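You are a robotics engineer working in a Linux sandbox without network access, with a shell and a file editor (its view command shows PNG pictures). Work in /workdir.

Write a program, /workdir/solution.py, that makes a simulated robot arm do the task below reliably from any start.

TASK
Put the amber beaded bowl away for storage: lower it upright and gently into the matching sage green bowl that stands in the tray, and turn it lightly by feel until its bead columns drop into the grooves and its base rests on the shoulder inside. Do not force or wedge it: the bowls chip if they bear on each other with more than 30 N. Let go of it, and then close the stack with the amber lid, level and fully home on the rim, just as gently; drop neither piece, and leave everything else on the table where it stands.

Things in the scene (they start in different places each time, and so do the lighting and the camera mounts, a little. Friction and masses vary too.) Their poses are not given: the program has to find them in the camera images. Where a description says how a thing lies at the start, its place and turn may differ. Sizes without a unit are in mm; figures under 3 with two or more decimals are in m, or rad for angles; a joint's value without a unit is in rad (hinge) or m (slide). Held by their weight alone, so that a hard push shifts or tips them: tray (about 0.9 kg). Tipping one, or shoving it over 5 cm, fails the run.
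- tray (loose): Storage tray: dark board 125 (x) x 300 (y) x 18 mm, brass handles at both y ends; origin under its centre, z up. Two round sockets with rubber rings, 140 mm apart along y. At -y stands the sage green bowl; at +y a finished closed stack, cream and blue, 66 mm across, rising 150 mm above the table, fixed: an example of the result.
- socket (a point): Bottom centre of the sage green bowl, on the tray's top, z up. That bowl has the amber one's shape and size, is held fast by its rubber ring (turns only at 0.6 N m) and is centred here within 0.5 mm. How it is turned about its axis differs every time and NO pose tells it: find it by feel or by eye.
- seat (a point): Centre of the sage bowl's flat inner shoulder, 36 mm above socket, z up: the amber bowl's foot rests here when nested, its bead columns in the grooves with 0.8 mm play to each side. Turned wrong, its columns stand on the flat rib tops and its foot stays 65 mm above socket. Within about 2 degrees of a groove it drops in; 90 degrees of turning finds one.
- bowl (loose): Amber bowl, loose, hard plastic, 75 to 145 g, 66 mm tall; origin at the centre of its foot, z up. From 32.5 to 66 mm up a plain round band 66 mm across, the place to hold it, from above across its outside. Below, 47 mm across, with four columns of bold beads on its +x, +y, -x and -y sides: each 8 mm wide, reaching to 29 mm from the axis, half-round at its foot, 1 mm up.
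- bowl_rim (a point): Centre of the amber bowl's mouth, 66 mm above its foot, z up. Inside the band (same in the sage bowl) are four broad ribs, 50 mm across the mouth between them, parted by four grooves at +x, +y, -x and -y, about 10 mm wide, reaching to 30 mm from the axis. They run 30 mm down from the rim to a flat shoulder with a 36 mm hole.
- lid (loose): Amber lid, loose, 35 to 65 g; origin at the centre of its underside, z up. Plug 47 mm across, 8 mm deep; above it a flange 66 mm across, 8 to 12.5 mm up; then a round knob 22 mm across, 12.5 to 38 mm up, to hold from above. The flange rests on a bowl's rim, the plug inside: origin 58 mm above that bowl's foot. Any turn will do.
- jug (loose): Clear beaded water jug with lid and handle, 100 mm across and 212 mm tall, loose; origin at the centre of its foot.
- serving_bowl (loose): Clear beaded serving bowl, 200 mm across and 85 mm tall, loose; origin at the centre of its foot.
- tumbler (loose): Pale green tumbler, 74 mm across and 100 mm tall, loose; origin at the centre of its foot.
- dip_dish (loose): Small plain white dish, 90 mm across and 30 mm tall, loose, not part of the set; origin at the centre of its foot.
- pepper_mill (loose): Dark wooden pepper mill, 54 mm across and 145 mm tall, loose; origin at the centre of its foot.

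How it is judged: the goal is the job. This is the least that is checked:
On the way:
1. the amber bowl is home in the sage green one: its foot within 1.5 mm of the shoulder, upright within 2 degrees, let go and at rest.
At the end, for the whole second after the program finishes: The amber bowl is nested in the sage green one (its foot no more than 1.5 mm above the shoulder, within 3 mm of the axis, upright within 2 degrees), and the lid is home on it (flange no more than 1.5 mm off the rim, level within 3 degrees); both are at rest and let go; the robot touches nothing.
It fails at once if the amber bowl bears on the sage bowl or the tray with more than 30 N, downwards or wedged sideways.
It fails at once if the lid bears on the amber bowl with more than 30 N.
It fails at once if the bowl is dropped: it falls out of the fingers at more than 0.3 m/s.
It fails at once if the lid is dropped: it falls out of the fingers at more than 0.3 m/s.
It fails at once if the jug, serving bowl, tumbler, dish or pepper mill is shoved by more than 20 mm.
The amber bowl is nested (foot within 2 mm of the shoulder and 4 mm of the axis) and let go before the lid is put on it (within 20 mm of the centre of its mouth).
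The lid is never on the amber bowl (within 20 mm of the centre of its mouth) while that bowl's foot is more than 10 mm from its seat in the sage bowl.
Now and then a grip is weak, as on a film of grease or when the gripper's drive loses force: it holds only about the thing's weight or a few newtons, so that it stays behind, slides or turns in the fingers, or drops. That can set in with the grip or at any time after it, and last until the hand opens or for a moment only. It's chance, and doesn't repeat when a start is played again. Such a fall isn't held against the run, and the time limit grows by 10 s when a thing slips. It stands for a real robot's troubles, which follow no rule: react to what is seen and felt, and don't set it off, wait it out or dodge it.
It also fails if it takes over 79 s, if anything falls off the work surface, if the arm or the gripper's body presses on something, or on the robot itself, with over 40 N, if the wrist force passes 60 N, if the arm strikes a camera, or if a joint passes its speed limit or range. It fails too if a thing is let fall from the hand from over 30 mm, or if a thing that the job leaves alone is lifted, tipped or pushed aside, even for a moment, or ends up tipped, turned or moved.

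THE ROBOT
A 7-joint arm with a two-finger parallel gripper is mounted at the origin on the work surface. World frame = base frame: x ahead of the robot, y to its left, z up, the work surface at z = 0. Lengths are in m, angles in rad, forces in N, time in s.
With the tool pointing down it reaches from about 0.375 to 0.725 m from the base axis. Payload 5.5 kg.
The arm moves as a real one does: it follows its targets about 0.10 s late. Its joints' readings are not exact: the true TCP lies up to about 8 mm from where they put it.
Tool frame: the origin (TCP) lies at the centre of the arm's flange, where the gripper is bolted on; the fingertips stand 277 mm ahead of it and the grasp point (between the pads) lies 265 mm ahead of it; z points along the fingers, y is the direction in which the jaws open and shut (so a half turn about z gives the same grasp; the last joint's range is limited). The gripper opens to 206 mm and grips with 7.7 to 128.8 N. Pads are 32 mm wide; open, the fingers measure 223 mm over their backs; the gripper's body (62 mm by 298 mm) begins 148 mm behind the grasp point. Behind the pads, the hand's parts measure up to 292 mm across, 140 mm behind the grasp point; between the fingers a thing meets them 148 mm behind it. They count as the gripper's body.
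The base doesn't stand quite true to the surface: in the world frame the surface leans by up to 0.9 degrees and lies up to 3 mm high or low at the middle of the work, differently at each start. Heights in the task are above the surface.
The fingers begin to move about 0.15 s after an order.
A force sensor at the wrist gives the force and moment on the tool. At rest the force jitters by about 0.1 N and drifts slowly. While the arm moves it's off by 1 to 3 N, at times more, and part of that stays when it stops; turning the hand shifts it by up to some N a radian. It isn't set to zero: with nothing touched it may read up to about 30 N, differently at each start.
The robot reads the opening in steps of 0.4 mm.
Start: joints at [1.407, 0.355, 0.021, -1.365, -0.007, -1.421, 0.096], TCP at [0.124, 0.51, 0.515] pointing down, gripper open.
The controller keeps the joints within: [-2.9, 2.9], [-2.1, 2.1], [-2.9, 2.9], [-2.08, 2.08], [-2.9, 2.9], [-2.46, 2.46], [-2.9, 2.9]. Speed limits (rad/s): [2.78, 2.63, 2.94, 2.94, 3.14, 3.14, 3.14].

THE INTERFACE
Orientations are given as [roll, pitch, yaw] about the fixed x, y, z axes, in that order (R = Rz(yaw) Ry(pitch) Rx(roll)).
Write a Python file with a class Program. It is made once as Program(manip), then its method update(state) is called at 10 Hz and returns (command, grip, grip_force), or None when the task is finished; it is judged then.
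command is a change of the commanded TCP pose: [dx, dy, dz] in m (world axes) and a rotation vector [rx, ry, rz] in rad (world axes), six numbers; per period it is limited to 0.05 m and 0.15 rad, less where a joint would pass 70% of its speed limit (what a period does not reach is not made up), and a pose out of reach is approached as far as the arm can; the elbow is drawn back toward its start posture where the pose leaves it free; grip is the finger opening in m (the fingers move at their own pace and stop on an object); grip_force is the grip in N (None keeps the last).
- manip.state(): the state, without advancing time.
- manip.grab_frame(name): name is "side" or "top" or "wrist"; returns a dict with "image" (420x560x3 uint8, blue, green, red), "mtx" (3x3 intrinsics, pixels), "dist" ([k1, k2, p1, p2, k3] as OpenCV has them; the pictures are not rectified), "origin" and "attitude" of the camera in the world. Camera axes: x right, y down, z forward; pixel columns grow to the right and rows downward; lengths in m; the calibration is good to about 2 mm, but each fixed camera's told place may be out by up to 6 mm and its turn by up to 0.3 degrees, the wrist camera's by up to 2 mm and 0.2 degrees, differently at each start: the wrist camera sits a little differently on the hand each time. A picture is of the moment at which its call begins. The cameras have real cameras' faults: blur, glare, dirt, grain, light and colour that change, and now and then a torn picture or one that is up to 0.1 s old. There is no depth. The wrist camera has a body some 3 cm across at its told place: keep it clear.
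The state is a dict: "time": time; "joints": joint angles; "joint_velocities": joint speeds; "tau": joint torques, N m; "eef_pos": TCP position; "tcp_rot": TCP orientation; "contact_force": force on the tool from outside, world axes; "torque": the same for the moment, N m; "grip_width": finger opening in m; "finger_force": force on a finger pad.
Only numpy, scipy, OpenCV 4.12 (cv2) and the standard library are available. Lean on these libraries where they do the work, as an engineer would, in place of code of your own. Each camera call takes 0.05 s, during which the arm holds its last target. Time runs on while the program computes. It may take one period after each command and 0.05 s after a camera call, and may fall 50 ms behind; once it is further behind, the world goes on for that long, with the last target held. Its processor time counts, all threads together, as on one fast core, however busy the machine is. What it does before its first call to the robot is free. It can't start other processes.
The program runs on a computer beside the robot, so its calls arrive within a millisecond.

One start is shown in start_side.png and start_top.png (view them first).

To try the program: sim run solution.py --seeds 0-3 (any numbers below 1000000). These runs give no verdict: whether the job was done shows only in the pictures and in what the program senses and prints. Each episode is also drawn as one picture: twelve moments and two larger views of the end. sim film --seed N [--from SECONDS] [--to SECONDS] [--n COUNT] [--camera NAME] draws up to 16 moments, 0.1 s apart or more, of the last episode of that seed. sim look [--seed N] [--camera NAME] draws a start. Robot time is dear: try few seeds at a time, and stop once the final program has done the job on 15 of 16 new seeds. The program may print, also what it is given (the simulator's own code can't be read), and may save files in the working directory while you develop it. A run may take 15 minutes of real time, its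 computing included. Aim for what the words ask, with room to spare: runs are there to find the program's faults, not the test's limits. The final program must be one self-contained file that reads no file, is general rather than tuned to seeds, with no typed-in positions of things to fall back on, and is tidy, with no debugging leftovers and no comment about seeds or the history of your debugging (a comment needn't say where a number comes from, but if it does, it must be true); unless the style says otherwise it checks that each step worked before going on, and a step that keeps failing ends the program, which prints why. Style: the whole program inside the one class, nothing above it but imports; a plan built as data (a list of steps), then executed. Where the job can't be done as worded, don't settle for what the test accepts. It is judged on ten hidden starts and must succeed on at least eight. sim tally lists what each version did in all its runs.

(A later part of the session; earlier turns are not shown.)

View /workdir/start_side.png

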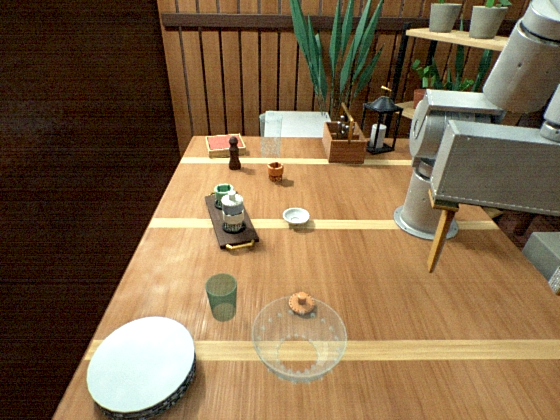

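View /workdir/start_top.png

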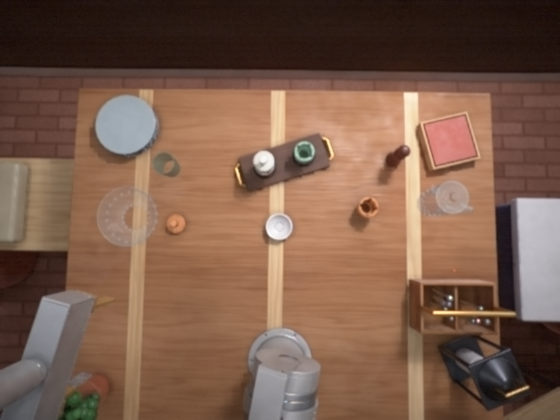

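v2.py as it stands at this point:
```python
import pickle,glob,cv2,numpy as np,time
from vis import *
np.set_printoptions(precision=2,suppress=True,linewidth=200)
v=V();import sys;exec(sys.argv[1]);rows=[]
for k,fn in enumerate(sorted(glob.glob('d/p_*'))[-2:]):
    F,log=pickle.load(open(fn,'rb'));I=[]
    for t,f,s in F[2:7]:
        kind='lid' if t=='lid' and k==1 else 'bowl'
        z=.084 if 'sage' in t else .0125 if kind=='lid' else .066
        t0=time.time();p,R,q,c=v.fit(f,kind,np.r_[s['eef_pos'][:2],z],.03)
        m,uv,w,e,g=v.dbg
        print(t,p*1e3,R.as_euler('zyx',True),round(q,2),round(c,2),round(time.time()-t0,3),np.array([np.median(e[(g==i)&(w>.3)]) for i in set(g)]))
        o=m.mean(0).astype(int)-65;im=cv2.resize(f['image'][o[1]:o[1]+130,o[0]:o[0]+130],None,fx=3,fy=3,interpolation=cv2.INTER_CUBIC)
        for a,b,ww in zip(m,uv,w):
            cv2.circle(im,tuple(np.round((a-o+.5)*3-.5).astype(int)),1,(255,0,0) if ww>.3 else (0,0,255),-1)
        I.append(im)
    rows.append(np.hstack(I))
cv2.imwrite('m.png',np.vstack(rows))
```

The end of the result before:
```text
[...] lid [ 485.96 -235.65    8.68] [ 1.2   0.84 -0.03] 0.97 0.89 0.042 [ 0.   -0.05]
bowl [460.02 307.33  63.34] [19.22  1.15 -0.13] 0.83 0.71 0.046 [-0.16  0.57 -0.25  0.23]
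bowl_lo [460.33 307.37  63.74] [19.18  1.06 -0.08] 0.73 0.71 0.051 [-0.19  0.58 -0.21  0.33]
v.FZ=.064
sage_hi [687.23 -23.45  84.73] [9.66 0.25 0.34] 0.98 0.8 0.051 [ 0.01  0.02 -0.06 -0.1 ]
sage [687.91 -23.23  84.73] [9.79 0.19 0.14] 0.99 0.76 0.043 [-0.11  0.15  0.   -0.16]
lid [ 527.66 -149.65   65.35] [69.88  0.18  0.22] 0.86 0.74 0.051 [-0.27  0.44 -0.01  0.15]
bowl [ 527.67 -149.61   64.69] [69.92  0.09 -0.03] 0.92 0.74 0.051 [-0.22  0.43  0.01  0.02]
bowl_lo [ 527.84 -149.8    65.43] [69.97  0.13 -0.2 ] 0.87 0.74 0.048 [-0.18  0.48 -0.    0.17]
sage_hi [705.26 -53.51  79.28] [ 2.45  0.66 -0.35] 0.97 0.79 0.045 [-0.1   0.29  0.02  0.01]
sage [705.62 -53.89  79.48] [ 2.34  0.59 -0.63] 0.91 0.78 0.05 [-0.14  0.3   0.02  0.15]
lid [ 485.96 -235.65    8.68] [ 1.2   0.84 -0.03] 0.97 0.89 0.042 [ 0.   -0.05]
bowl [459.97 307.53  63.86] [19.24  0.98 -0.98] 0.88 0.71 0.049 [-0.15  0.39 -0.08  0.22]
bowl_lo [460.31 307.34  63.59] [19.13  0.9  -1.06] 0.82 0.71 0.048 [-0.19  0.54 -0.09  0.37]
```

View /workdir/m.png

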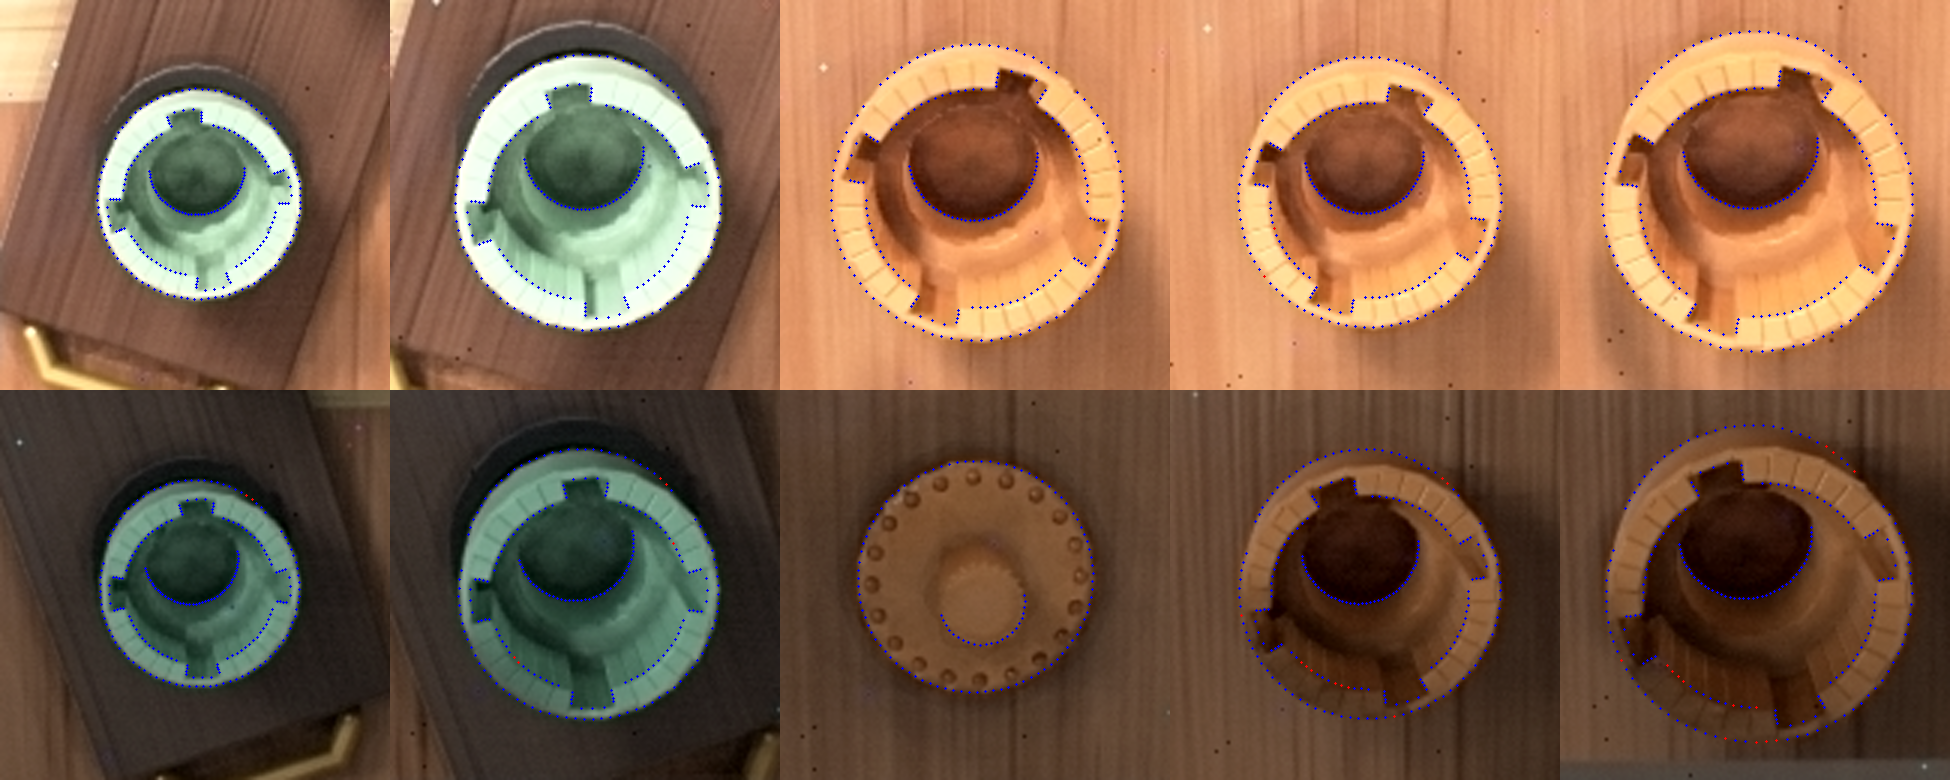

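```bash
cd /workdir; python3 v2.py "v.RIB=.0246;v.FZ=.063"; cat > solution.py <<'E'
import cv2
import numpy as np
from scipy.ndimage import uniform_filter1d
from scipy.optimize import least_squares
from scipy.spatial.transform import Rotation as Rot


class Program:
    """Nests the amber bowl in the sage one and closes it with the lid.

    The top camera proposes where the pieces are; the wrist camera measures them, on the
    table and in the hand; the force sensor guides the last centimetres.

    A pose is (position, Rotation). The hand's is that of its grasp point. A piece's is that
    of the centre of its top face (rim or flange), with x along a groove for the bowls.
    Steps are generators that yield once per control period.
    """

    class Trouble(Exception):
        """A step did not work."""

    PERIOD = 0.1
    UP = np.array([0.0, 0.0, 1.0])
    GRASP_POINT = np.array([0.0, 0.0, 0.265])
    PIECES = {
        # height: of the top face over the foot; grasp: grasp point over the top face;
        # width: where it is held; sink: how far the foot goes into the bowl below.
        "bowl": dict(height=0.066, grasp=-0.012, width=0.066, sink=0.030, onto="sage"),
        "lid": dict(height=0.0125, grasp=0.019, width=0.022, sink=0.008, onto="bowl"),
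    }
    SAGE_RIM = 0.084             # over the table
    STACK_TOP, STACK_PITCH = 0.150, 0.140
    TRAVEL_HEIGHT = 0.24         # the empty fingers pass over everything
    CARRY_CLEARANCE = 0.048      # a carried piece passes over the dish and the tray
    OPENING = 0.09
    CARRY_GRIP, FEEL_GRIP = 25.0, 12.0
    PRESS = 4.0                  # the most that a piece is asked to press on another, N
    PICK_YAW = np.radians(90)    # the long gripper body lies along x, clear of things at the sides
    PLACE_YAW = np.radians(70)   # leaves the last joint room to turn either way
    ATTEMPTS = 4

    def __init__(self, manip):
        cv2.setNumThreads(1)
        self.manip = manip
        # (what, action, arguments, the step to go back to if it does not work)
        self.plan = [
            ("survey the table", self.survey, (), "survey the table"),
            ("gauge the sage bowl", self.gauge_sage, (), "gauge the sage bowl"),
            ("find the bowl", self.find, ("bowl",), "find the bowl"),
            ("pick up the bowl", self.pick, ("bowl",), "find the bowl"),
            ("carry the bowl", self.carry, ("bowl",), "find the bowl"),
            ("nest the bowl", self.lower, ("bowl",), "find the bowl"),
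            ("let go of the bowl", self.release, ("bowl",), "find the bowl"),
            ("find the lid", self.find, ("lid",), "find the lid"),
            ("pick up the lid", self.pick, ("lid",), "find the lid"),
            ("carry the lid", self.carry, ("lid",), "find the lid"),
            ("seat the lid", self.lower, ("lid",), "find the lid"),
            ("let go of the lid", self.release, ("lid",), "find the lid"),
            ("withdraw", self.withdraw, (), "withdraw"),
        ]
        self.runner = self.execute()
        self.state = None
        self.aim = None                      # the commanded hand pose
        self.opening, self.grip = self.OPENING, self.CARRY_GRIP
        self.spots = {}                      # places where each thing may be, likeliest first
        self.poses = {}                      # measured poses
        self.stack = None                    # where the finished stack stands
        self.held = None                     # the piece in the hand
        self.in_hand = None                  # its pose in the hand's frame
        self.home = set()                    # the pieces seen to be in place
        self.camera_shift = np.zeros(3)      # the wrist camera's mounting error, hand frame
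        self.camera_lean = np.zeros(3)       # the error in the tilts that it measures
        self.level = Rot.identity()          # the table's lean

    # ------------------------------------------------------------------ executing the plan

    def update(self, state):
        self.state = state
        if self.aim is None:
            self.aim = self.hand()
        p0, r0 = self.aim
        try:
            next(self.runner)
        except StopIteration:
            return None
        p1, r1 = self.aim
        shift = (p1 - r1.apply(self.GRASP_POINT)) - (p0 - r0.apply(self.GRASP_POINT))
        return np.r_[shift, (r1 * r0.inv()).as_rotvec()], self.opening, self.grip

    def execute(self):
        names = [step[0] for step in self.plan]
        failures = dict.fromkeys(names, 0)
        index = 0
        while index < len(self.plan):
            name, action, arguments, fallback = self.plan[index]
            try:
                if not self.home.intersection(arguments):
                    yield from action(*arguments)
                index += 1
            except self.Trouble as trouble:
                failures[name] += 1
                print(f"{self.state['time']:.1f} s: could not {name}: {trouble}")
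                yield from self.empty_hand()
                if failures[name] >= self.ATTEMPTS:
                    print(f"Giving up: '{name}' failed {self.ATTEMPTS} times.")
                    return
                index = names.index(fallback)
        print(f"{self.state['time']:.1f} s: the bowl is nested and the lid is on.")

    # ------------------------------------------------------------------------------- steps

    def survey(self):
        """Lists likely places for each thing from the top camera."""
        frames = [self.manip.grab_frame("top") for _ in range(3)]
        frame = dict(frames[0], image=np.median([f["image"] for f in frames], axis=0).astype(np.uint8))
        self.spots = self.propose(frame)
        yield

    def gauge_sage(self):
        """Measures the sage bowl with the hand turned two ways, which also shows the camera's error."""
        first, second = self.PLACE_YAW + np.radians([40, -40])
        rim = (yield from self.search("sage", [self.SAGE_RIM], first))[0]
        views = []
        for yaw in (first, second):
            yield from self.move([rim + 0.04 * self.UP], self.pointing_down(yaw))
            pose = yield from self.measure("sage", rim)
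            views.append((*pose, self.hand()[1]))
        (p0, r0, h0), (p1, r1, h1) = views
        turn = (h0.as_matrix() - h1.as_matrix())[:2, :2]
        shift = np.r_[np.linalg.solve(turn, (p0 - p1)[:2]), 0]
        lean = np.r_[np.linalg.solve(turn, (self.tilt(r0) - self.tilt(r1))[:2]), 0]
        if np.linalg.norm(shift) > 0.006 or abs(self.groove_offset(r1 * r0.inv())) > np.radians(2):
            raise self.Trouble("two views of it disagree")
        self.camera_shift, self.camera_lean = self.camera_shift + shift, self.camera_lean + lean
        self.poses["sage"] = self.mean_pose(
            [(p - h.apply(shift), Rot.from_rotvec(-h.apply(lean)) * r) for p, r, h in views])
        self.level = Rot.from_rotvec(self.tilt(self.poses["sage"][1]))

    def find(self, name):
        """Finds a piece, wherever it was left, and measures it from close by."""
        height = self.PIECES[name]["height"]
        table = self.poses["sage"][0][2] - self.SAGE_RIM
        heights = [table + height]
        if name in self.poses:
            heights += [table + 0.018 + height, self.seat(name)[0][2], self.hover_height(name)]
        top = (yield from self.search(name, heights, self.PICK_YAW))[0]
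        above = max(self.PIECES[name]["grasp"], 0) + 0.045
        yield from self.move([top + above * self.UP], self.pointing_down(self.PICK_YAW))
        self.note(name, (yield from self.measure(name, top)))

    def pick(self, name):
        piece = self.PIECES[name]
        top, turn = self.poses[name]
        hand_turn = self.aim[1]
        grasp = top + self.level.apply(piece["grasp"] * self.UP)
        yield from self.move([grasp], hand_turn, speed=0.08, guard=12.0)
        yield from self.settle(grasp, hand_turn, tolerance=0.001)
        self.opening, self.grip = 0.0, self.CARRY_GRIP
        yield from self.fingers_stop()
        if abs(self.state["grip_width"] - piece["width"]) > 0.005:
            raise self.Trouble(f"the fingers closed to {1000 * self.state['grip_width']:.0f} mm")
        self.held = name
        self.in_hand = self.relative(self.hand(), (top, turn))
        yield from self.look_in_hand()
        before = self.in_hand[0]
        rise = self.CARRY_CLEARANCE
        if self.over_sage(top):
            rise = max(self.hover_height(name) + 0.005 - top[2], 0.005)
        yield from self.move([self.aim[0] + rise * self.UP], hand_turn, speed=0.12, rest=1)
        yield from self.look_in_hand(frames=1)
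        if np.linalg.norm(self.in_hand[0] - before) > 0.004:
            raise self.Trouble("it slid in the fingers")

    def carry(self, name):
        """Takes the piece low round the front of the tray and up over the sage bowl."""
        goal, hand_turn = self.hand_for(self.seat(name), self.hover_height(name))
        start = self.aim[0]
        route = [goal + 0.008 * self.UP, goal]
        if not self.over_sage(start):
            along = (self.stack - goal[:2]) / np.linalg.norm(self.stack - goal[:2])
            front = np.array([-along[1], along[0]])
            front *= -np.sign(front @ goal[:2])
            door = goal[:2] + 0.115 * front
            high = goal[2] + 0.008
            route = [np.r_[door, start[2]], np.r_[door - 0.02 * front, high]] + route
            if (start[:2] - door) @ along > self.STACK_PITCH and (start[:2] - door) @ front < 0:
                route.insert(0, np.r_[door + (self.STACK_PITCH + 0.03) * along, start[2]])
        yield from self.move(route, hand_turn, speed=0.16)

    def lower(self, name):
        """Lines the piece up by eye, then lets it down by feel until it rests on its seat."""
        yield from self.look_in_hand()
        seat = self.seat(name)
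        goal, hand_turn = self.hand_for(seat, self.hover_height(name) - 0.004)
        self.grip = self.FEEL_GRIP
        yield from self.move([goal], hand_turn, speed=0.03, rest=2)
        yield from self.settle(goal, hand_turn, tolerance=0.0004)
        yield from self.feel_down(name, seat)

    def release(self, name):
        """Lets go and checks that the piece lies where it belongs."""
        yield from self.empty_hand()
        self.note(name, (yield from self.measure(name, self.seat(name)[0])))
        if name not in self.home:
            raise self.Trouble("it is not home")

    def withdraw(self):
        yield from self.move([self.aim[0] + 0.04 * self.UP], self.aim[1], rest=2)

    # ---------------------------------------------------------------------------- handling

    def feel_down(self, name, seat):
        """Lowers the held piece, yielding to side forces, and turns it if it stands on the ribs."""
        zero = yield from self.mean_wrench()
        axis = seat[1].apply(self.UP)
        give = np.zeros(3)        # how far the contact has pushed the target sideways
        sweep = self.sweep()
        turned = 0.0
        gaps, pressing = [], 0
        for _ in range(220):
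            self.check_grip()
            self.watch_slip()
            hand, hand_turn = self.hand()
            force, torque = np.split(self.wrench() - zero, 2)
            error = seat[0] + give - (hand + hand_turn.apply(self.in_hand[0]))
            gap = -error @ axis
            push, side = force @ axis, force - (force @ axis) * axis
            gaps.append(gap)
            pressing = pressing + 1 if push > 0.6 * self.PRESS else 0
            stopped = pressing >= 3 and gaps[-3] - gap < 0.0003
            if stopped and gap < 0.0025 or gap < -0.003:
                return

            near = gap < 0.005 or gap > self.PIECES[name]["sink"] - 0.005
            speed = (0.005 if near else 0.012) * np.clip(1 - push / self.PRESS, -2, 1)
            load = np.linalg.norm(side)
            yielded = side / max(load, 1e-9) * np.clip(load - 1.5, 0, 6) * 6e-5
            give += yielded
            step = yielded + 0.2 * (error + gap * axis) - speed * self.PERIOD * axis

            twist = 0.0
            if pressing >= 3 and gap > 0.0025:
                twist = next(sweep, None)
                if twist is None:
                    raise self.Trouble(f"it is stuck {1000 * gap:.0f} mm above its seat")
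            turned += twist
            self.aim = (self.aim[0] + step, Rot.from_rotvec(twist * axis) * self.aim[1])
            self.trace(gap, force, torque, error, give, turned)
            yield
        raise self.Trouble("it does not come to rest")

    def trace(self, *a):
        pass

    @staticmethod
    def sweep():
        """Turns per period that rock the hand ever wider, until a quarter turn is covered."""
        angle = 0.0
        for end, rate in ((4, 0.6), (-4, 0.6), (46, 1.0), (-46, 1.0)):
            for _ in range(round(abs(end - angle) / rate)):
                yield np.radians(np.sign(end - angle) * rate)
            angle = end

    def watch_slip(self):
        """Keeps the held piece's pose up to date if it moves in the fingers."""
        pose = self.fit_in_hand()
        if pose is not None and (np.linalg.norm(pose[0] - self.in_hand[0]) > 0.002):
            again = self.fit_in_hand()
            if again is not None and np.linalg.norm(again[0] - pose[0]) < 0.0015:
                self.in_hand = again

    def check_grip(self):
        if self.held and self.state["grip_width"] < self.PIECES[self.held]["width"] - 0.005:
            self.spots[self.held].insert(0, self.hand()[0][:2])
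            self.held = None
            raise self.Trouble("it slipped out of the fingers")

    def empty_hand(self):
        """Sets down whatever is held, opens the fingers and lifts them clear."""
        name, self.held = self.held, None
        self.opening = self.OPENING
        yield from self.fingers_stop()
        yield from self.move([self.aim[0] + 0.035 * self.UP], self.aim[1], speed=0.12)

    def note(self, name, pose):
        """Records where a piece was seen, and whether that is where it belongs."""
        self.poses[name] = pose
        self.spots[name].insert(0, pose[0][:2])
        error = pose[0] - self.seat(name)[0]
        if np.linalg.norm(error[:2]) < 0.003 and abs(error[2]) < 0.003:
            self.home.add(name)

    def seat(self, name):
        """The pose that a piece has when it is home."""
        piece = self.PIECES[name]
        rim, turn = self.poses[piece["onto"]][0], self.poses["sage"][1]
        return rim + turn.apply(self.UP) * (piece["height"] - piece["sink"]), turn

    def hover_height(self, name):
        """Height of a piece's top face when its foot is just clear of the bowl below."""
        return self.seat(name)[0][2] + self.PIECES[name]["sink"] + 0.008

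    def over_sage(self, point):
        return np.linalg.norm((point - self.poses["sage"][0])[:2]) < 0.04

    def hand_for(self, seat, height):
        """The hand pose that holds the piece true to its seat, on the seat's axis, at a height."""
        position, turn = seat
        hand_turn = self.pointing_down(self.PLACE_YAW)
        if self.held == "bowl":
            mismatch = turn.inv() * hand_turn * self.in_hand[1]
            quarters = np.round(mismatch.as_euler("zyx")[0] / (np.pi / 2))
            hand_turn = turn * Rot.from_euler("z", quarters * np.pi / 2) * self.in_hand[1].inv()
        top = position + turn.apply(self.UP) * (height - position[2])
        return top - hand_turn.apply(self.in_hand[0]), hand_turn

    # ------------------------------------------------------------------------------ motion

    def hand(self):
        turn = Rot.from_euler("xyz", self.state["tcp_rot"])
        return self.state["eef_pos"] + turn.apply(self.GRASP_POINT), turn

    def wrench(self):
        return np.r_[self.state["contact_force"], self.state["torque"]]

    def mean_wrench(self):
        readings = []
        for _ in range(3):
            readings.append(self.wrench())
            yield
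        return np.mean(readings, axis=0)

    def pointing_down(self, yaw):
        return self.level * Rot.from_euler("xyz", [np.pi, 0, yaw])

    def move(self, route, turn, speed=0.3, guard=30.0, rest=4):
        """Follows a route of points smoothly while turning the hand, and stops at a knock."""
        start, start_turn = self.aim
        points = np.vstack([start, *route])
        run = np.r_[0, np.cumsum(np.linalg.norm(np.diff(points, axis=0), axis=1) + 1e-9)]
        rotation = (turn * start_turn.inv()).as_rotvec()
        count = int(max(run[-1] / speed, np.linalg.norm(rotation) / 1.1) / self.PERIOD) + 1
        share = np.r_[np.zeros(2), np.arange(1, count + 1) / count, np.ones(2)]
        samples = np.column_stack([np.interp(share * run[-1], run, c) for c in points.T] + [share])
        for _ in range(2):
            samples = uniform_filter1d(samples, 3, axis=0, mode="nearest")
        zero = self.wrench()[:3]
        for sample in [*samples, *[samples[-1]] * rest]:
            self.check_grip()
            if np.linalg.norm(self.wrench()[:3] - zero) > guard:
                self.aim = (self.hand()[0] + 0.002 * self.UP, self.aim[1])
                raise self.Trouble("the hand ran into something")
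            self.aim = (sample[:3], Rot.from_rotvec(sample[3] * rotation) * start_turn)
            yield

    def settle(self, position, turn, tolerance):
        """Works off the error that joint friction leaves."""
        for _ in range(12):
            self.check_grip()
            hand, hand_turn = self.hand()
            error = position - hand
            if np.linalg.norm(error[:2]) < tolerance and abs(error[2]) < 0.0015:
                return
            twist = Rot.from_rotvec(0.15 * (turn * hand_turn.inv()).as_rotvec())
            self.aim = (self.aim[0] + 0.25 * error, twist * self.aim[1])
            yield

    def fingers_stop(self):
        widths = []
        while len(widths) < 30 and (len(widths) < 5 or np.ptp(widths[-3:]) > 0.0005):
            yield
            widths.append(self.state["grip_width"])

    # ----------------------------------------------------------------------------- looking

    def search(self, name, heights, yaw):
        """Looks down from travel height at one likely place after another."""
        tried = []
        for spot in list(self.spots[name]):
            if any(np.linalg.norm(spot - other) < 0.05 for other in tried):
                continue
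            tried.append(spot)
            here = self.aim[0]
            route = [np.r_[here[:2], max(here[2], self.TRAVEL_HEIGHT)], np.r_[spot, self.TRAVEL_HEIGHT]]
            yield from self.move(route, self.pointing_down(yaw), speed=0.4, rest=2)
            for _ in range(2):
                frame = self.wrist_frame()
                guesses = [np.r_[spot, z] for z in heights]
                pose = self.recognise(frame, name, guesses, 0.04 if len(heights) == 1 else 0.11)
                if pose is not None:
                    return pose
                yield
        raise self.Trouble("it is not to be seen standing upright")

    def measure(self, name, near):
        """The pose of a resting thing, from pictures that agree."""
        poses = []
        for _ in range(7):
            pose = self.recognise(self.wrist_frame(), name, [near], 0.015)
            yield
            if pose is not None:
                for other in poses:
                    if np.linalg.norm((other[0] - pose[0]) * [1, 1, 0.4]) < 0.0006:
                        return self.mean_pose([other, pose])
                poses.append(pose)
        raise self.Trouble("no steady view of it")

    def look_in_hand(self, frames=2):
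        poses = []
        for attempt in range(6):
            self.check_grip()
            pose = self.fit_in_hand(anew=attempt > 0 and not poses)
            yield
            if pose is not None:
                poses = [other for other in poses if np.linalg.norm(other[0] - pose[0]) < 0.0015] + [pose]
                if len(poses) == frames:
                    self.in_hand = self.mean_pose(poses)
                    return
        raise self.Trouble("no steady view of it in the hand")

    def fit_in_hand(self, anew=False):
        self.state = self.manip.state()
        hand, hand_turn = self.hand()
        frame = self.wrist_frame()
        guess = (hand + hand_turn.apply(self.in_hand[0]), hand_turn * self.in_hand[1])
        if anew:
            pose = self.recognise(frame, self.held, [guess[0] - d * self.UP for d in (0, 0.008, 0.016)], 0.01)
        else:
            pose = self.fit(frame, self.held, guess)
        return None if pose is None else self.relative((hand, hand_turn), pose)

    def wrist_frame(self):
        """A wrist picture without its hot pixels, placed where the camera really is."""
        frame = self.manip.grab_frame("wrist")
        image = frame["image"]
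        median = cv2.medianBlur(image, 3)
        image = np.where(cv2.absdiff(image, median) > 40, median, image)
        image = cv2.GaussianBlur(np.sqrt(image.astype(np.float32) + 4), (0, 0), 0.7)
        return dict(frame, image=image, origin=frame["origin"] - self.hand()[1].apply(self.camera_shift))

    # ------------------------------------------------------------------------------ vision

    def propose(self, frame):
        """Ranks the round, piece-sized spots within reach by how much they look like each thing."""
        step, level = 0.003, 0.04
        points = self.grid(np.array([0.5, 0.0, level]), 0.6, step)
        plan = self.sample(frame, points)
        small = cv2.resize(plan, None, fx=0.25, fy=0.25, interpolation=cv2.INTER_AREA)
        table = cv2.resize(cv2.medianBlur(small, 31), plan.shape[:2])
        plan = np.log(cv2.GaussianBlur(plan.astype(np.float32), (0, 0), 1.0) + 8)
        blue, green, red = cv2.split(plan - np.log(table.astype(np.float32) + 8))

        def around(image, radius):
            shifts = np.round(self.circle(30)[:, :2] * radius / step).astype(int)
            return np.median([np.roll(image, s, (0, 1)) for s in shifts], axis=0)

        edge = self.roundness(plan, [0.033 / step], 0.04)
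        rim = around(green, 0.027)
        hollow = rim - cv2.GaussianBlur(green, (0, 0), 2)
        glassy = np.maximum(around(blue - red, 0.065), 0)
        amber = 1.3 * edge + 4 * np.minimum(around(red - blue, 0.022), 0.1) - 3 * glassy
        amber += 2 * np.minimum(around(red, 0.027) + 0.1, 0)
        scores = {
            "sage": edge + 4 * np.minimum(around(green - red, 0.022), 0.5) + np.minimum(hollow, 0.4),
            "bowl": amber + 2 * np.minimum(hollow, 0.4),
            "lid": amber - 3 * np.maximum(hollow - 0.05, 0),
        }
        heights = {"sage": self.SAGE_RIM, **{k: v["height"] for k, v in self.PIECES.items()}}
        eye = frame["origin"]

        def at_height(point, z):
            return (eye + (point - eye) * (eye[2] - z) / (eye[2] - level))[:2]

        reach = np.linalg.norm(points[..., :2], axis=2)
        free = (reach > 0.35) & (reach < 0.78) & (points[..., 0] > 0.2)
        spots = {}
        for name, score in scores.items():
            spots[name] = []
            left = free.copy()
            for rank in range(3):
                best = points.reshape(-1, 3)[np.where(left, score, -np.inf).argmax()]
                spots[name].append(at_height(best, heights[name]))
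                left &= np.linalg.norm(points - best, axis=2) > 0.07
                if rank == 0:
                    free = left.copy()

        # The finished stack is the pale disc one socket's distance from the sage bowl.
        tops = np.r_[spots["sage"][0], self.STACK_TOP - 0.025] + self.STACK_PITCH * self.circle(3)
        patches = tops[:, None] + 0.02 * self.circle(30)
        board = (tops + np.r_[spots["sage"][0], 0]) / 2 * [1, 1, 0] + 0.018 * self.UP
        pale = np.median(self.sample(frame, patches)[..., 0], axis=1)
        dark = np.median(self.sample(frame, board[:, None] + 0.02 * self.circle(30))[..., 2], axis=1)
        self.stack = tops[uniform_filter1d(pale - dark, 5, mode="wrap").argmax(), :2]
        return spots

    def recognise(self, frame, name, guesses, reach):
        """Finds a thing within reach of one of the guessed positions; None if it is not there."""
        found = []
        for guess in guesses:
            points = self.grid(guess, reach + 0.036, 0.001)
            plan = cv2.GaussianBlur(self.sample(frame, points), (0, 0), 0.7)
            score = self.roundness(plan, [33] if name == "lid" else [25, 33], 0.12)
            tint = cv2.blur(plan[..., 2] - plan[..., 1], (45, 45))
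            score[(tint > 0) if name == "sage" else (tint < 0)] -= 0.3
            score, points = score[36:-36, 36:-36], points[36:-36, 36:-36]
            found.append((score.max(), points.reshape(-1, 3)[score.argmax()]))
        for _, centre in sorted(found, key=lambda item: -item[0])[:2]:
            yaw = 0.0 if name == "lid" else self.groove_angle(frame, centre)
            pose = self.fit(frame, name, (centre, Rot.from_euler("z", yaw)))
            if pose is not None:
                return pose
        return None

    def groove_angle(self, frame, centre):
        """The turn at which the rim has four dark gaps."""
        rings = centre + self.circle(1) * np.array([0.0265, 0.0275, 0.0285])[:, None, None]
        shade = self.sample(frame, rings).mean(axis=(0, 2)).reshape(4, 90).mean(axis=0)
        return np.radians((uniform_filter1d(shade, 19, mode="wrap") - uniform_filter1d(shade, 41, mode="wrap")).argmin())

    def outline(self, name, eye):
        """Points and normals of the edges seen from `eye`, and which are bright on the normal's side."""
        n = self.circle(4)
        near = n @ eye > 0.033
        if name == "lid":
            knob = n[n @ eye < 0][::2]
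            points = np.vstack([0.033 * n - np.outer(near, 0.0045 * self.UP), 0.011 * knob + 0.0255 * self.UP])
            return points, np.vstack([n, knob]), np.zeros(len(points), bool)
        ribs = n[np.abs(n[:, :2]).min(axis=1) > 0.27]
        floor = n[n @ eye < 0]
        parts = [(0.033 * n - np.outer(near, 0.0335 * self.UP), n),
                 (0.0246 * ribs, ribs),
                 (0.018 * floor - 0.063 * self.UP, floor)]
        for groove in range(0, 360, 90):
            for side in (-1, 1):
                out, across = Rot.from_euler("z", groove + 11 * side, degrees=True).apply([[1, 0, 0], [0, side, 0]])
                parts.append((np.outer([0.026, 0.027, 0.028, 0.029], out), np.tile(across, (4, 1))))
            back = Rot.from_euler("z", groove + np.array([-6, 0, 6]), degrees=True).apply([1, 0, 0])
            parts.append((0.030 * back, back))
        points, normals = (np.vstack(column) for column in zip(*parts))
        return points, normals, np.arange(len(points)) >= len(n)

    def fit(self, frame, name, guess):
        """Refines a pose by pulling the outline onto the picture's edges; None if they do not match."""
        centre, turn = guess
        points, normals, signed = self.outline(name, turn.inv().apply(frame["origin"] - centre))

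        def posed(x):  # x: mm and degrees away from the guess
            return centre + 0.001 * x[:3], Rot.from_rotvec(x[3:], degrees=True) * turn

        def placed(x):
            position, rotation = posed(x)
            return position + rotation.apply(points)

        x = np.zeros(6)
        across = 0.001 * turn.apply(normals)
        along = np.cross(across, turn.apply(self.UP))
        for span in (2.5, 1.5, 1.0):
            edge = placed(x)
            offsets = np.arange(-span - 0.2, span + 0.21, 0.1)
            line = edge[:, None] + across[:, None] * offsets[:, None]
            profile = sum(self.sample(frame, line + k * along[:, None]) for k in (-0.4, 0.4)) / 2
            slope = (profile[:, 4:] - profile[:, :-4]) / 0.4
            slope = np.where(signed[:, None], slope.sum(axis=2) / np.sqrt(3), np.linalg.norm(slope, axis=2))
            best, strength = slope.argmax(axis=1), slope.max(axis=1)
            weight = ((best > 0) & (best < slope.shape[1] - 1)) * np.clip(strength / 0.5, 0, 1)
            seen = self.project(frame, edge + across * offsets[best + 2, None])
            tangent = self.project(frame, edge + along) - self.project(frame, edge)
            normal = tangent[:, ::-1] * [-1, 1] / np.linalg.norm(tangent, axis=1, keepdims=True)

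            def misses(x):
                return ((self.project(frame, placed(x)) - seen) * normal).sum(axis=1)

            x = least_squares(lambda x: np.r_[weight * misses(x), [0.1, 0.1, 0.01] * x[3:]], x,
                              loss="cauchy", f_scale=0.4, max_nfev=6).x
        self.quality = np.mean((weight > 0.2) & (np.abs(misses(x)) < 0.7))
        if self.quality < 0.55:
            return None
        position, rotation = posed(x)
        return position, Rot.from_rotvec(-self.hand()[1].apply(self.camera_lean)) * rotation

    @staticmethod
    def roundness(plan, radii, faint):
        """How well the edges round each pixel follow circles of these radii, from -1 to 1."""
        gx, gy = (cv2.Sobel(plan, -1, d, 1 - d, scale=1 / 8) for d in (1, 0))
        xx, yy, xy = (gx * gx).sum(axis=2), (gy * gy).sum(axis=2), (gx * gy).sum(axis=2)
        norm = xx + yy + faint ** 2
        size = int(max(radii)) + 3
        y, x = np.mgrid[-size:size + 1, -size:size + 1]
        ring = sum(np.exp(-(np.hypot(x, y) - r) ** 2) for r in radii)
        kernel = ring / ring.sum() * np.exp(2j * np.arctan2(y, x))
        return cv2.filter2D((xx - yy) / norm, -1, kernel.real) + cv2.filter2D(2 * xy / norm, -1, kernel.imag)

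    def sample(self, frame, points):
        """The picture's colours at a two-dimensional array of world points."""
        pixels = self.project(frame, points).astype(np.float32)
        return cv2.remap(frame["image"], pixels, None, cv2.INTER_CUBIC, borderMode=cv2.BORDER_REPLICATE)

    @staticmethod
    def project(frame, points):
        """As cv2.projectPoints, without the Jacobian that makes it too slow for whole maps."""
        local = (points - frame["origin"]) @ Rot.from_euler("xyz", frame["attitude"]).as_matrix()
        x, y = local[..., 0] / local[..., 2], local[..., 1] / local[..., 2]
        k1, k2, p1, p2, k3 = frame["dist"]
        r = x * x + y * y
        radial = 1 + r * (k1 + r * (k2 + r * k3))
        bent = np.stack([x * radial + 2 * p1 * x * y + p2 * (r + 2 * x * x),
                         y * radial + 2 * p2 * x * y + p1 * (r + 2 * y * y)], axis=-1)
        return bent * np.diag(frame["mtx"])[:2] + frame["mtx"][:2, 2]

    # ---------------------------------------------------------------------------- geometry

    @staticmethod
    def grid(centre, half, step):
        ticks = np.arange(-round(half / step), round(half / step) + 1) * step
        x, y = np.meshgrid(ticks, ticks)
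        return centre + np.stack([x, y, np.zeros_like(x)], axis=-1)

    @staticmethod
    def circle(degrees_apart):
        angles = np.radians(np.arange(0, 360, degrees_apart))
        return np.column_stack([np.cos(angles), np.sin(angles), np.zeros_like(angles)])

    @staticmethod
    def relative(base, pose):
        return base[1].inv().apply(pose[0] - base[0]), base[1].inv() * pose[1]

    def tilt(self, turn):
        """The small rotation vector that leans the vertical onto a thing's axis."""
        return np.cross(self.UP, turn.apply(self.UP))

    @staticmethod
    def groove_offset(turn):
        """A turn about z, less the whole quarter turns that leave a bowl the same."""
        return (turn.as_euler("zyx")[0] + np.pi / 4) % (np.pi / 2) - np.pi / 4

    def mean_pose(self, poses):
        first = poses[0][1]
        turns = []
        for _, turn in poses:
            between = first.inv() * turn
            turns.append(turn * Rot.from_euler("z", self.groove_offset(between) - between.as_euler("zyx")[0]))
        return np.mean([position for position, _ in poses], axis=0), Rot.concatenate(turns).mean()
E
cat > devtail.py <<'E'

import pickle, time as _t, os
Base=Program
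np.set_printoptions(precision=2,suppress=True,linewidth=200)
class Rec:
    def __init__(s,m,o): s.m=m;s.o=o
    def state(s): return s.m.state()
    def grab_frame(s,n):
        f=s.m.grab_frame(n); s.o.frames.append((s.o.cur,n,f,s.o.state)); return f
class Program(Base):
    def __init__(s,m):
        s.frames=[];s.cur='';s.log=[];s.fits=[];s.L=[];s.fn=f'/workdir/d/r_{_t.time_ns()}'
        super().__init__(Rec(m,s))
        s.plan=[(n,s.wrap(n,a),g,b) for n,a,g,b in s.plan]
    def P(s,*a):
        open(s.fn+'.txt','a').write(' '.join(str(x) for x in (f"{s.state['time']:.1f}",)+a)+'\n')
    def wrap(s,n,a):
        def g(*x):
            s.cur=n;s.P('==',n)
            try: yield from a(*x)
            except s.Trouble as e: s.P('!!',e);raise
            s.P('  w',round(s.state['grip_width']*1e3,1),'ff',round(s.state['finger_force'],1),'q7',round(s.state['joints'][6],2))
            if 'gauge' in n: s.P('  shift',s.camera_shift*1e3,'lean',np.degrees(s.camera_lean),'level',s.level.as_rotvec(True),'stack',s.stack)
            if 'let go' in n:
                e=(s.poses[x[0]][0]-s.seat(x[0])[0])*1e3;tl=np.degrees(s.tilt(s.poses[x[0]][1])-s.tilt(s.poses['sage'][1]))[:2]
                s.P('  seat err',e,tl);print(n,'seat err',e,'tilt',tl)
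        return g
    def fit(s,frame,name,guess):
        r=super().fit(frame,name,guess)
        s.fits.append((len(s.frames)-1,name,frame['origin'],guess,r,s.quality))
        if r is None: s.P('    fit',name,'NONE',round(s.quality,2),guess[0]*1e3)
        elif s.held:
            q=s.relative(s.hand(),r);s.P('    inhand',q[0]*1e3,(Rot.from_euler('x',np.pi)*q[1]).as_euler('zyx',True),round(s.quality,2))
        else: s.P('    fit',name,r[0]*1e3,r[1].as_euler('zyx',True),round(s.quality,2))
        return r
    def feel_down(s,*a):
        s.feeling=True;s.pk=np.zeros(2);s.w0=s.wrench();t=s.state['time']
        try: yield from super().feel_down(*a)
        finally:
            s.feeling=False;print(a[0],'feel peak side/down',s.pk,'dur',round(s.state['time']-t,1))
    feeling=False
    def update(s,st):
        s.log.append((s.cur,st,s.aim))
        if s.feeling and s.held:
            s.state=st;w=s.wrench()-s.w0;h,R=s.hand();e=h+R.apply(s.in_hand[0])-s.seat(s.held)[0]
            s.pk=np.maximum(s.pk,[np.hypot(*w[:2]),w[2]])
            s.P('   e',e*1e3,'F',w[:3],'Mz',round(w[5],3),'lag',(s.aim[0]-h)*1e3,'yaw',round(np.degrees(st['tcp_rot'][2]),1),'ff',round(st['finger_force'],1),round(st['grip_width']*1e3,1))
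        r=super().update(st)
        if r is None or (st['time']>77 and not hasattr(s,'dumped')):
            s.dumped=1;print(s.fn);pickle.dump((s.frames,s.log,s.fits),open(s.fn+'.pk','wb'))
        return r
E
cat > go.sh <<'E'
cat solution.py devtail.py ${2:-/dev/null} > dev.py; sim run dev.py --seeds $1
E
cat > t3.py <<'E'
import pickle,glob,cv2,numpy as np,time
from solution import Program
np.set_printoptions(precision=2,suppress=True,linewidth=200)
st,F=pickle.load(open(sorted(glob.glob('d/start*'))[0],'rb'));out=[]
for i in range(41):
    P=Program(None);f=dict(F['top']);f['image']=im=cv2.imread(f'tops/{i}.png')
    t=time.time();S=P.propose(f);t=time.time()-t
    for (k,z),c in zip([('sage',.084),('bowl',.066),('lid',.0125)],[(0,255,0),(255,0,0),(0,0,255)]):
        cv2.circle(im,tuple(P.project(f,np.r_[S[k][0],z]).astype(int)),16,c,2)
    cv2.circle(im,tuple(P.project(f,np.r_[P.stack,.125]).astype(int)),16,(255,0,255),2)
    out.append(im[120:290,110:450])
print(t);cv2.imwrite('m.png',np.vstack([np.hstack(out[i:i+5]) for i in range(0,40,5)]))
E
python3 t3.py
```

View /workdir/m.png

```text
sage_hi [687.24 -23.2   85.9 ] [9.67 0.29 0.47] 0.97 0.8 0.048 [-0.11  0.46 -0.11 -0.03]
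sage [687.9  -23.14  85.06] [9.82 0.23 0.29] 0.89 0.76 0.042 [-0.15  0.66 -0.06 -0.15]
lid [ 527.69 -149.72   64.8 ] [69.93  0.18  0.34] 0.75 0.74 0.046 [-0.17  0.97  0.06  0.25]
bowl [ 527.75 -149.59   64.26] [69.92  0.2   0.01] 0.77 0.74 0.045 [-0.16  0.87 -0.02  0.06]
bowl_lo [ 527.84 -149.96   64.86] [70.02  0.11  0.01] 0.73 0.74 0.045 [-0.16  1.13 -0.01  0.15]
sage_hi [705.3  -53.39  79.49] [ 2.4   0.71 -0.3 ] 0.88 0.79 0.043 [-0.11  0.51 -0.01 -0.02]
sage [705.7  -53.84  79.2 ] [ 2.31  0.73 -0.55] 0.81 0.78 0.045 [-0.1   0.67 -0.07  0.16]
lid [ 485.96 -235.65    8.68] [ 1.2   0.84 -0.03] 0.97 0.89 0.039 [ 0.   -0.05]
bowl [459.97 307.45  63.45] [19.24  0.97 -0.81] 0.74 0.71 0.044 [-0.12  0.95 -0.1   0.19]
bowl_lo [460.26 307.19  63.12] [19.13  0.89 -0.84] 0.69 0.71 0.044 [-0.11  1.09 -0.12  0.31]
0.20669960975646973
```

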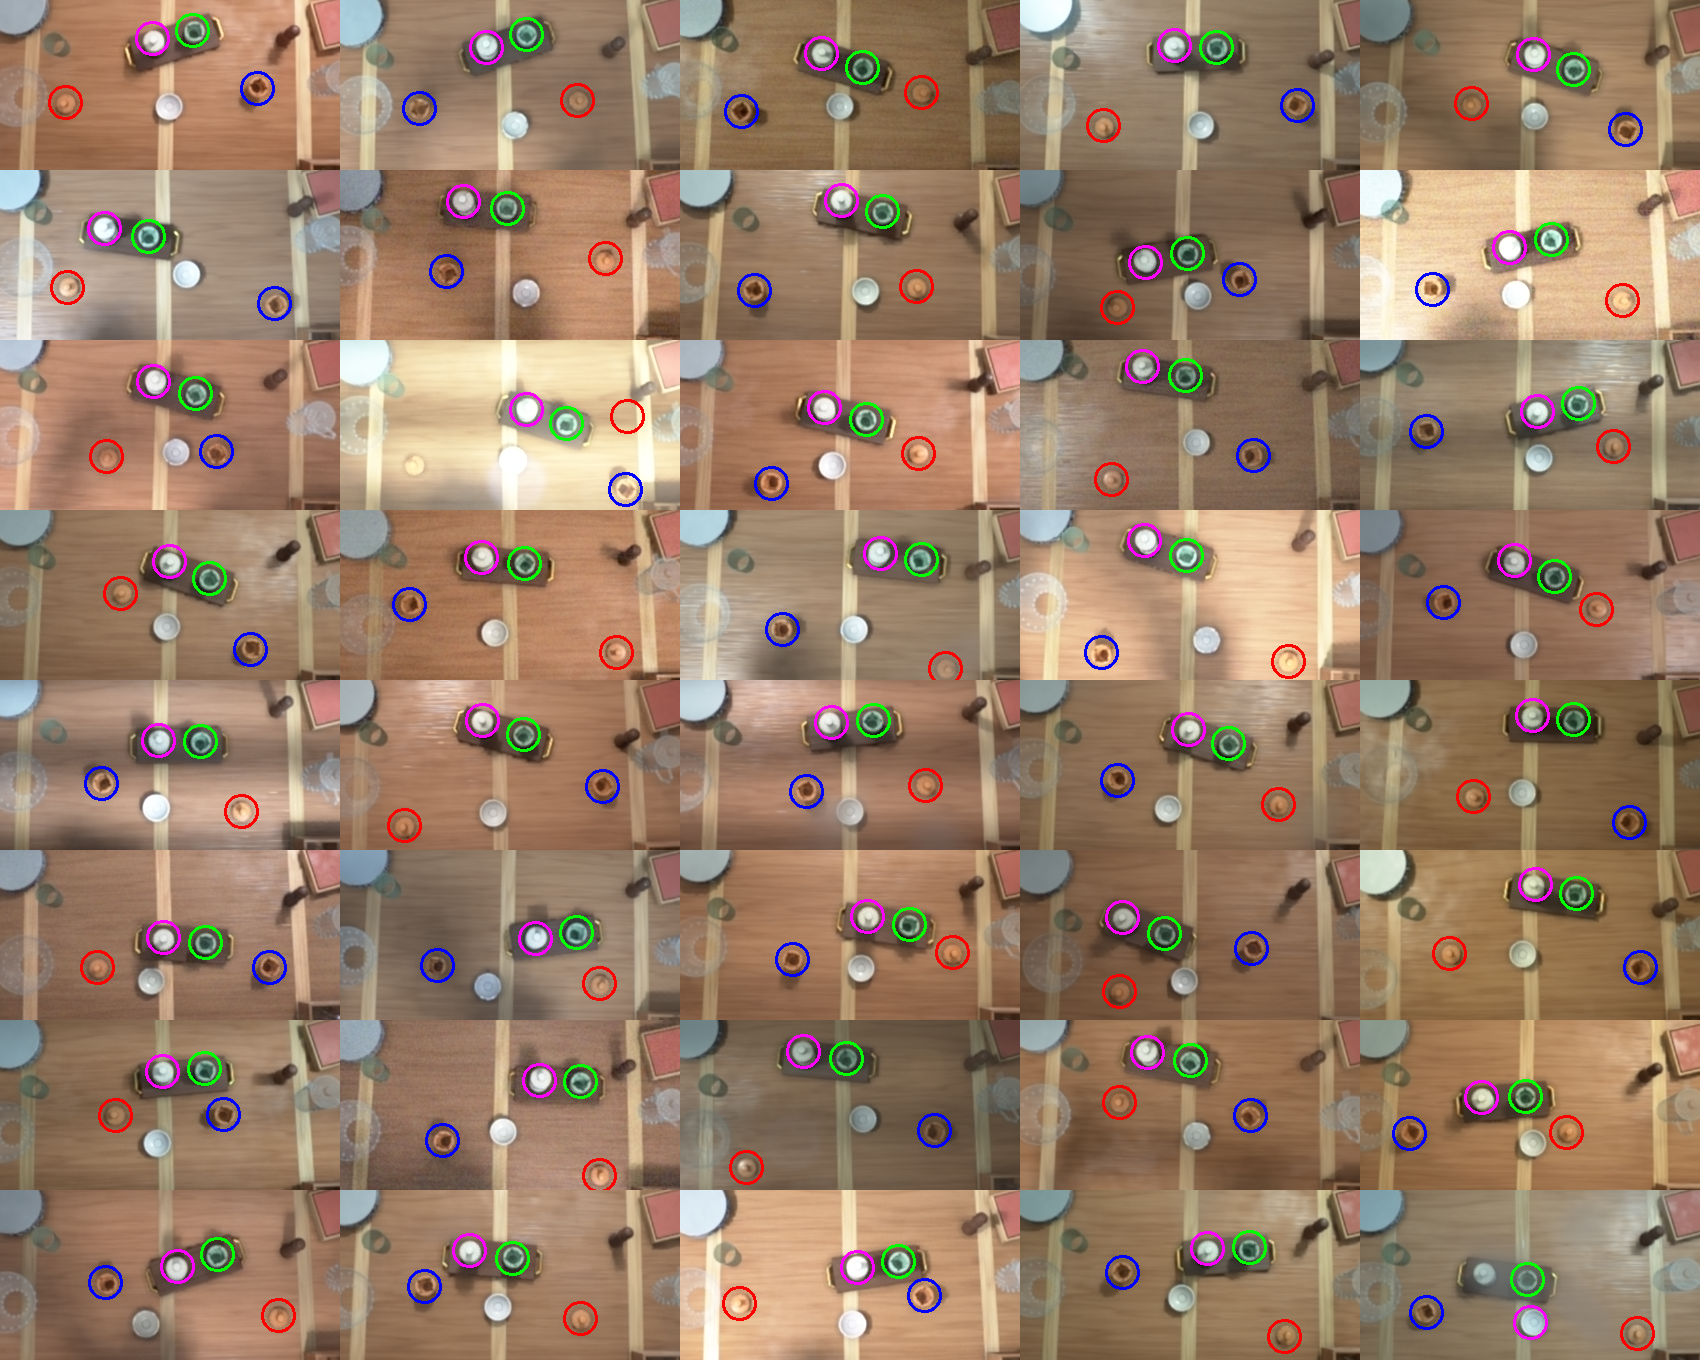

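```bash
cd /workdir; python3 - <<'E'
s=open('solution.py').read()
s=s.replace("0.0246 * ribs","0.0254 * ribs")
a=s.index("        # The finished stack is the pale");b=s.index("        return spots")
s=s[:a]+'''        # The finished stack stands along the dark board from the sage bowl.
        ways = self.circle(3)
        board = [np.r_[spots["sage"][0], 0.018] + ahead * ways + aside * np.cross(ways, self.UP)
                 for ahead in np.arange(0, 0.21, 0.02) for aside in (-0.05, 0.05)]
        shade = self.sample(frame, np.array(board))[..., 2].mean(axis=0)
        self.stack = spots["sage"][0] + self.STACK_PITCH * ways[uniform_filter1d(shade, 5, mode="wrap").argmin(), :2]
'''+s[b:]
s=s.replace("[0.033 / step], 0.04)","[0.033 / step], 0.02)")
s=s.replace("amber = 1.3 * edge + 4 * np.minimum(around(red - blue, 0.022), 0.1)","amber = 1.6 * edge + 4 * np.minimum(around(red - blue, 0.022), 0.08)")
s=s.replace("                spots[name].append(","                self.dbg=getattr(self,'dbg',[])+[round(float(np.where(left, score, -np.inf).max()),2)] #DBG\n                spots[name].append(")
open('solution.py','w').write(s)
E
sed -i 's/t=time.time()-t$/t=time.time()-t;print(i,P.dbg)/' t3.py; python3 t3.py; sed -i '/#DBG/d' solution.py;  sed -i 's/;print(i,P.dbg)//' t3.py
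```

View /workdir/m.png

```bash
cd /workdir; sh go.sh 0; cat $(ls d/r_*.txt | tail -1)
```

```text
0 [3.14, 2.11, 1.88, 2.0, 1.67, 1.56, 1.68, 0.9, 0.82]
1 [3.27, 1.89, 1.69, 1.73, 1.57, 1.38, 1.64, 0.62, 0.61]
2 [3.23, 2.04, 1.8, 2.13, 1.55, 1.28, 1.44, 0.72, 0.63]
3 [3.21, 1.81, 1.5, 2.2, 1.53, 1.34, 1.54, 0.69, 0.68]
4 [3.23, 1.84, 1.5, 2.12, 1.62, 1.39, 1.6, 0.94, 0.84]
5 [3.16, 1.59, 1.32, 2.24, 1.6, 1.23, 1.61, 0.61, 0.56]
6 [3.21, 1.99, 1.39, 1.84, 1.52, 1.19, 1.27, 0.96, 0.95]
7 [3.19, 1.89, 1.63, 2.12, 1.53, 1.24, 1.71, 0.98, 0.69]
8 [3.23, 1.9, 1.62, 2.13, 1.91, 1.32, 1.52, 1.05, 0.67]
9 [3.03, 1.52, 1.1, 1.8, 1.2, 1.13, 1.29, 0.66, 0.54]
10 [3.21, 1.99, 1.75, 1.93, 1.59, 1.42, 1.45, 0.85, 0.83]
11 [2.41, 1.23, 0.87, 2.08, 1.12, 0.98, 0.99, 0.77, 0.76]
12 [3.24, 2.08, 1.85, 2.33, 1.9, 1.4, 1.4, 0.89, 0.76]
13 [3.1, 1.93, 1.66, 2.04, 1.41, 1.19, 1.52, 0.65, 0.56]
14 [2.88, 1.67, 1.48, 2.16, 1.53, 1.31, 1.41, 0.65, 0.64]
15 [3.14, 2.01, 1.57, 2.12, 1.41, 1.31, 1.52, 0.86, 0.66]
16 [3.19, 2.13, 1.84, 2.2, 1.35, 1.32, 1.26, 0.63, 0.58]
17 [3.13, 1.74, 1.48, 2.01, 1.46, 1.36, 1.47, 0.64, 0.6]
18 [3.0, 1.85, 1.32, 2.11, 1.39, 1.34, 1.42, 0.9, 0.78]
19 [3.22, 2.0, 1.84, 2.14, 1.53, 1.49, 1.4, 0.8, 0.71]
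20 [3.2, 1.91, 1.36, 2.16, 1.82, 1.63, 1.44, 0.83, 0.76]
21 [3.17, 2.02, 1.63, 2.17, 1.58, 1.5, 1.53, 0.76, 0.68]
22 [3.17, 1.98, 1.44, 2.16, 1.42, 1.22, 1.63, 0.78, 0.74]
23 [2.93, 1.94, 1.66, 2.16, 1.8, 1.54, 1.58, 0.62, 0.57]
24 [3.19, 2.03, 1.84, 2.14, 1.42, 1.4, 1.52, 0.64, 0.6]
25 [3.16, 1.96, 1.68, 2.06, 1.43, 1.37, 1.49, 0.65, 0.64]
26 [3.24, 1.72, 1.61, 2.09, 1.51, 0.97, 1.49, 1.0, 0.8]
27 [3.22, 2.05, 1.69, 2.14, 1.51, 1.42, 1.45, 0.8, 0.74]
28 [3.18, 1.96, 1.78, 2.0, 1.33, 1.04, 1.56, 0.73, 0.68]
29 [3.17, 2.02, 1.73, 2.17, 1.56, 1.52, 1.56, 0.98, 0.88]
30 [3.21, 2.07, 1.84, 1.99, 1.43, 1.36, 1.57, 0.86, 0.83]
31 [3.12, 1.82, 1.62, 2.25, 1.62, 1.61, 1.48, 0.87, 0.82]
32 [3.06, 1.95, 1.65, 2.11, 1.63, 0.98, 1.65, 0.73, 0.58]
33 [3.19, 2.08, 1.72, 2.06, 1.59, 1.56, 1.72, 0.68, 0.63]
34 [3.22, 2.04, 1.82, 2.14, 1.9, 1.49, 1.44, 0.95, 0.73]
35 [3.18, 1.96, 1.55, 2.24, 1.56, 1.46, 1.41, 0.76, 0.72]
36 [3.14, 1.95, 1.73, 2.2, 1.39, 1.31, 1.55, 0.68, 0.64]
37 [3.15, 1.76, 1.49, 2.24, 1.48, 1.02, 1.44, 0.8, 0.77]
38 [3.2, 2.07, 1.75, 2.13, 1.45, 1.42, 1.27, 0.81, 0.81]
39 [2.33, 1.83, 1.67, 2.17, 1.86, 1.42, 1.36, 0.71, 0.59]
40 [3.2, 2.0, 1.66, 2.08, 1.4, 1.3, 1.5, 0.59, 0.58]
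0.21672916412353516
```

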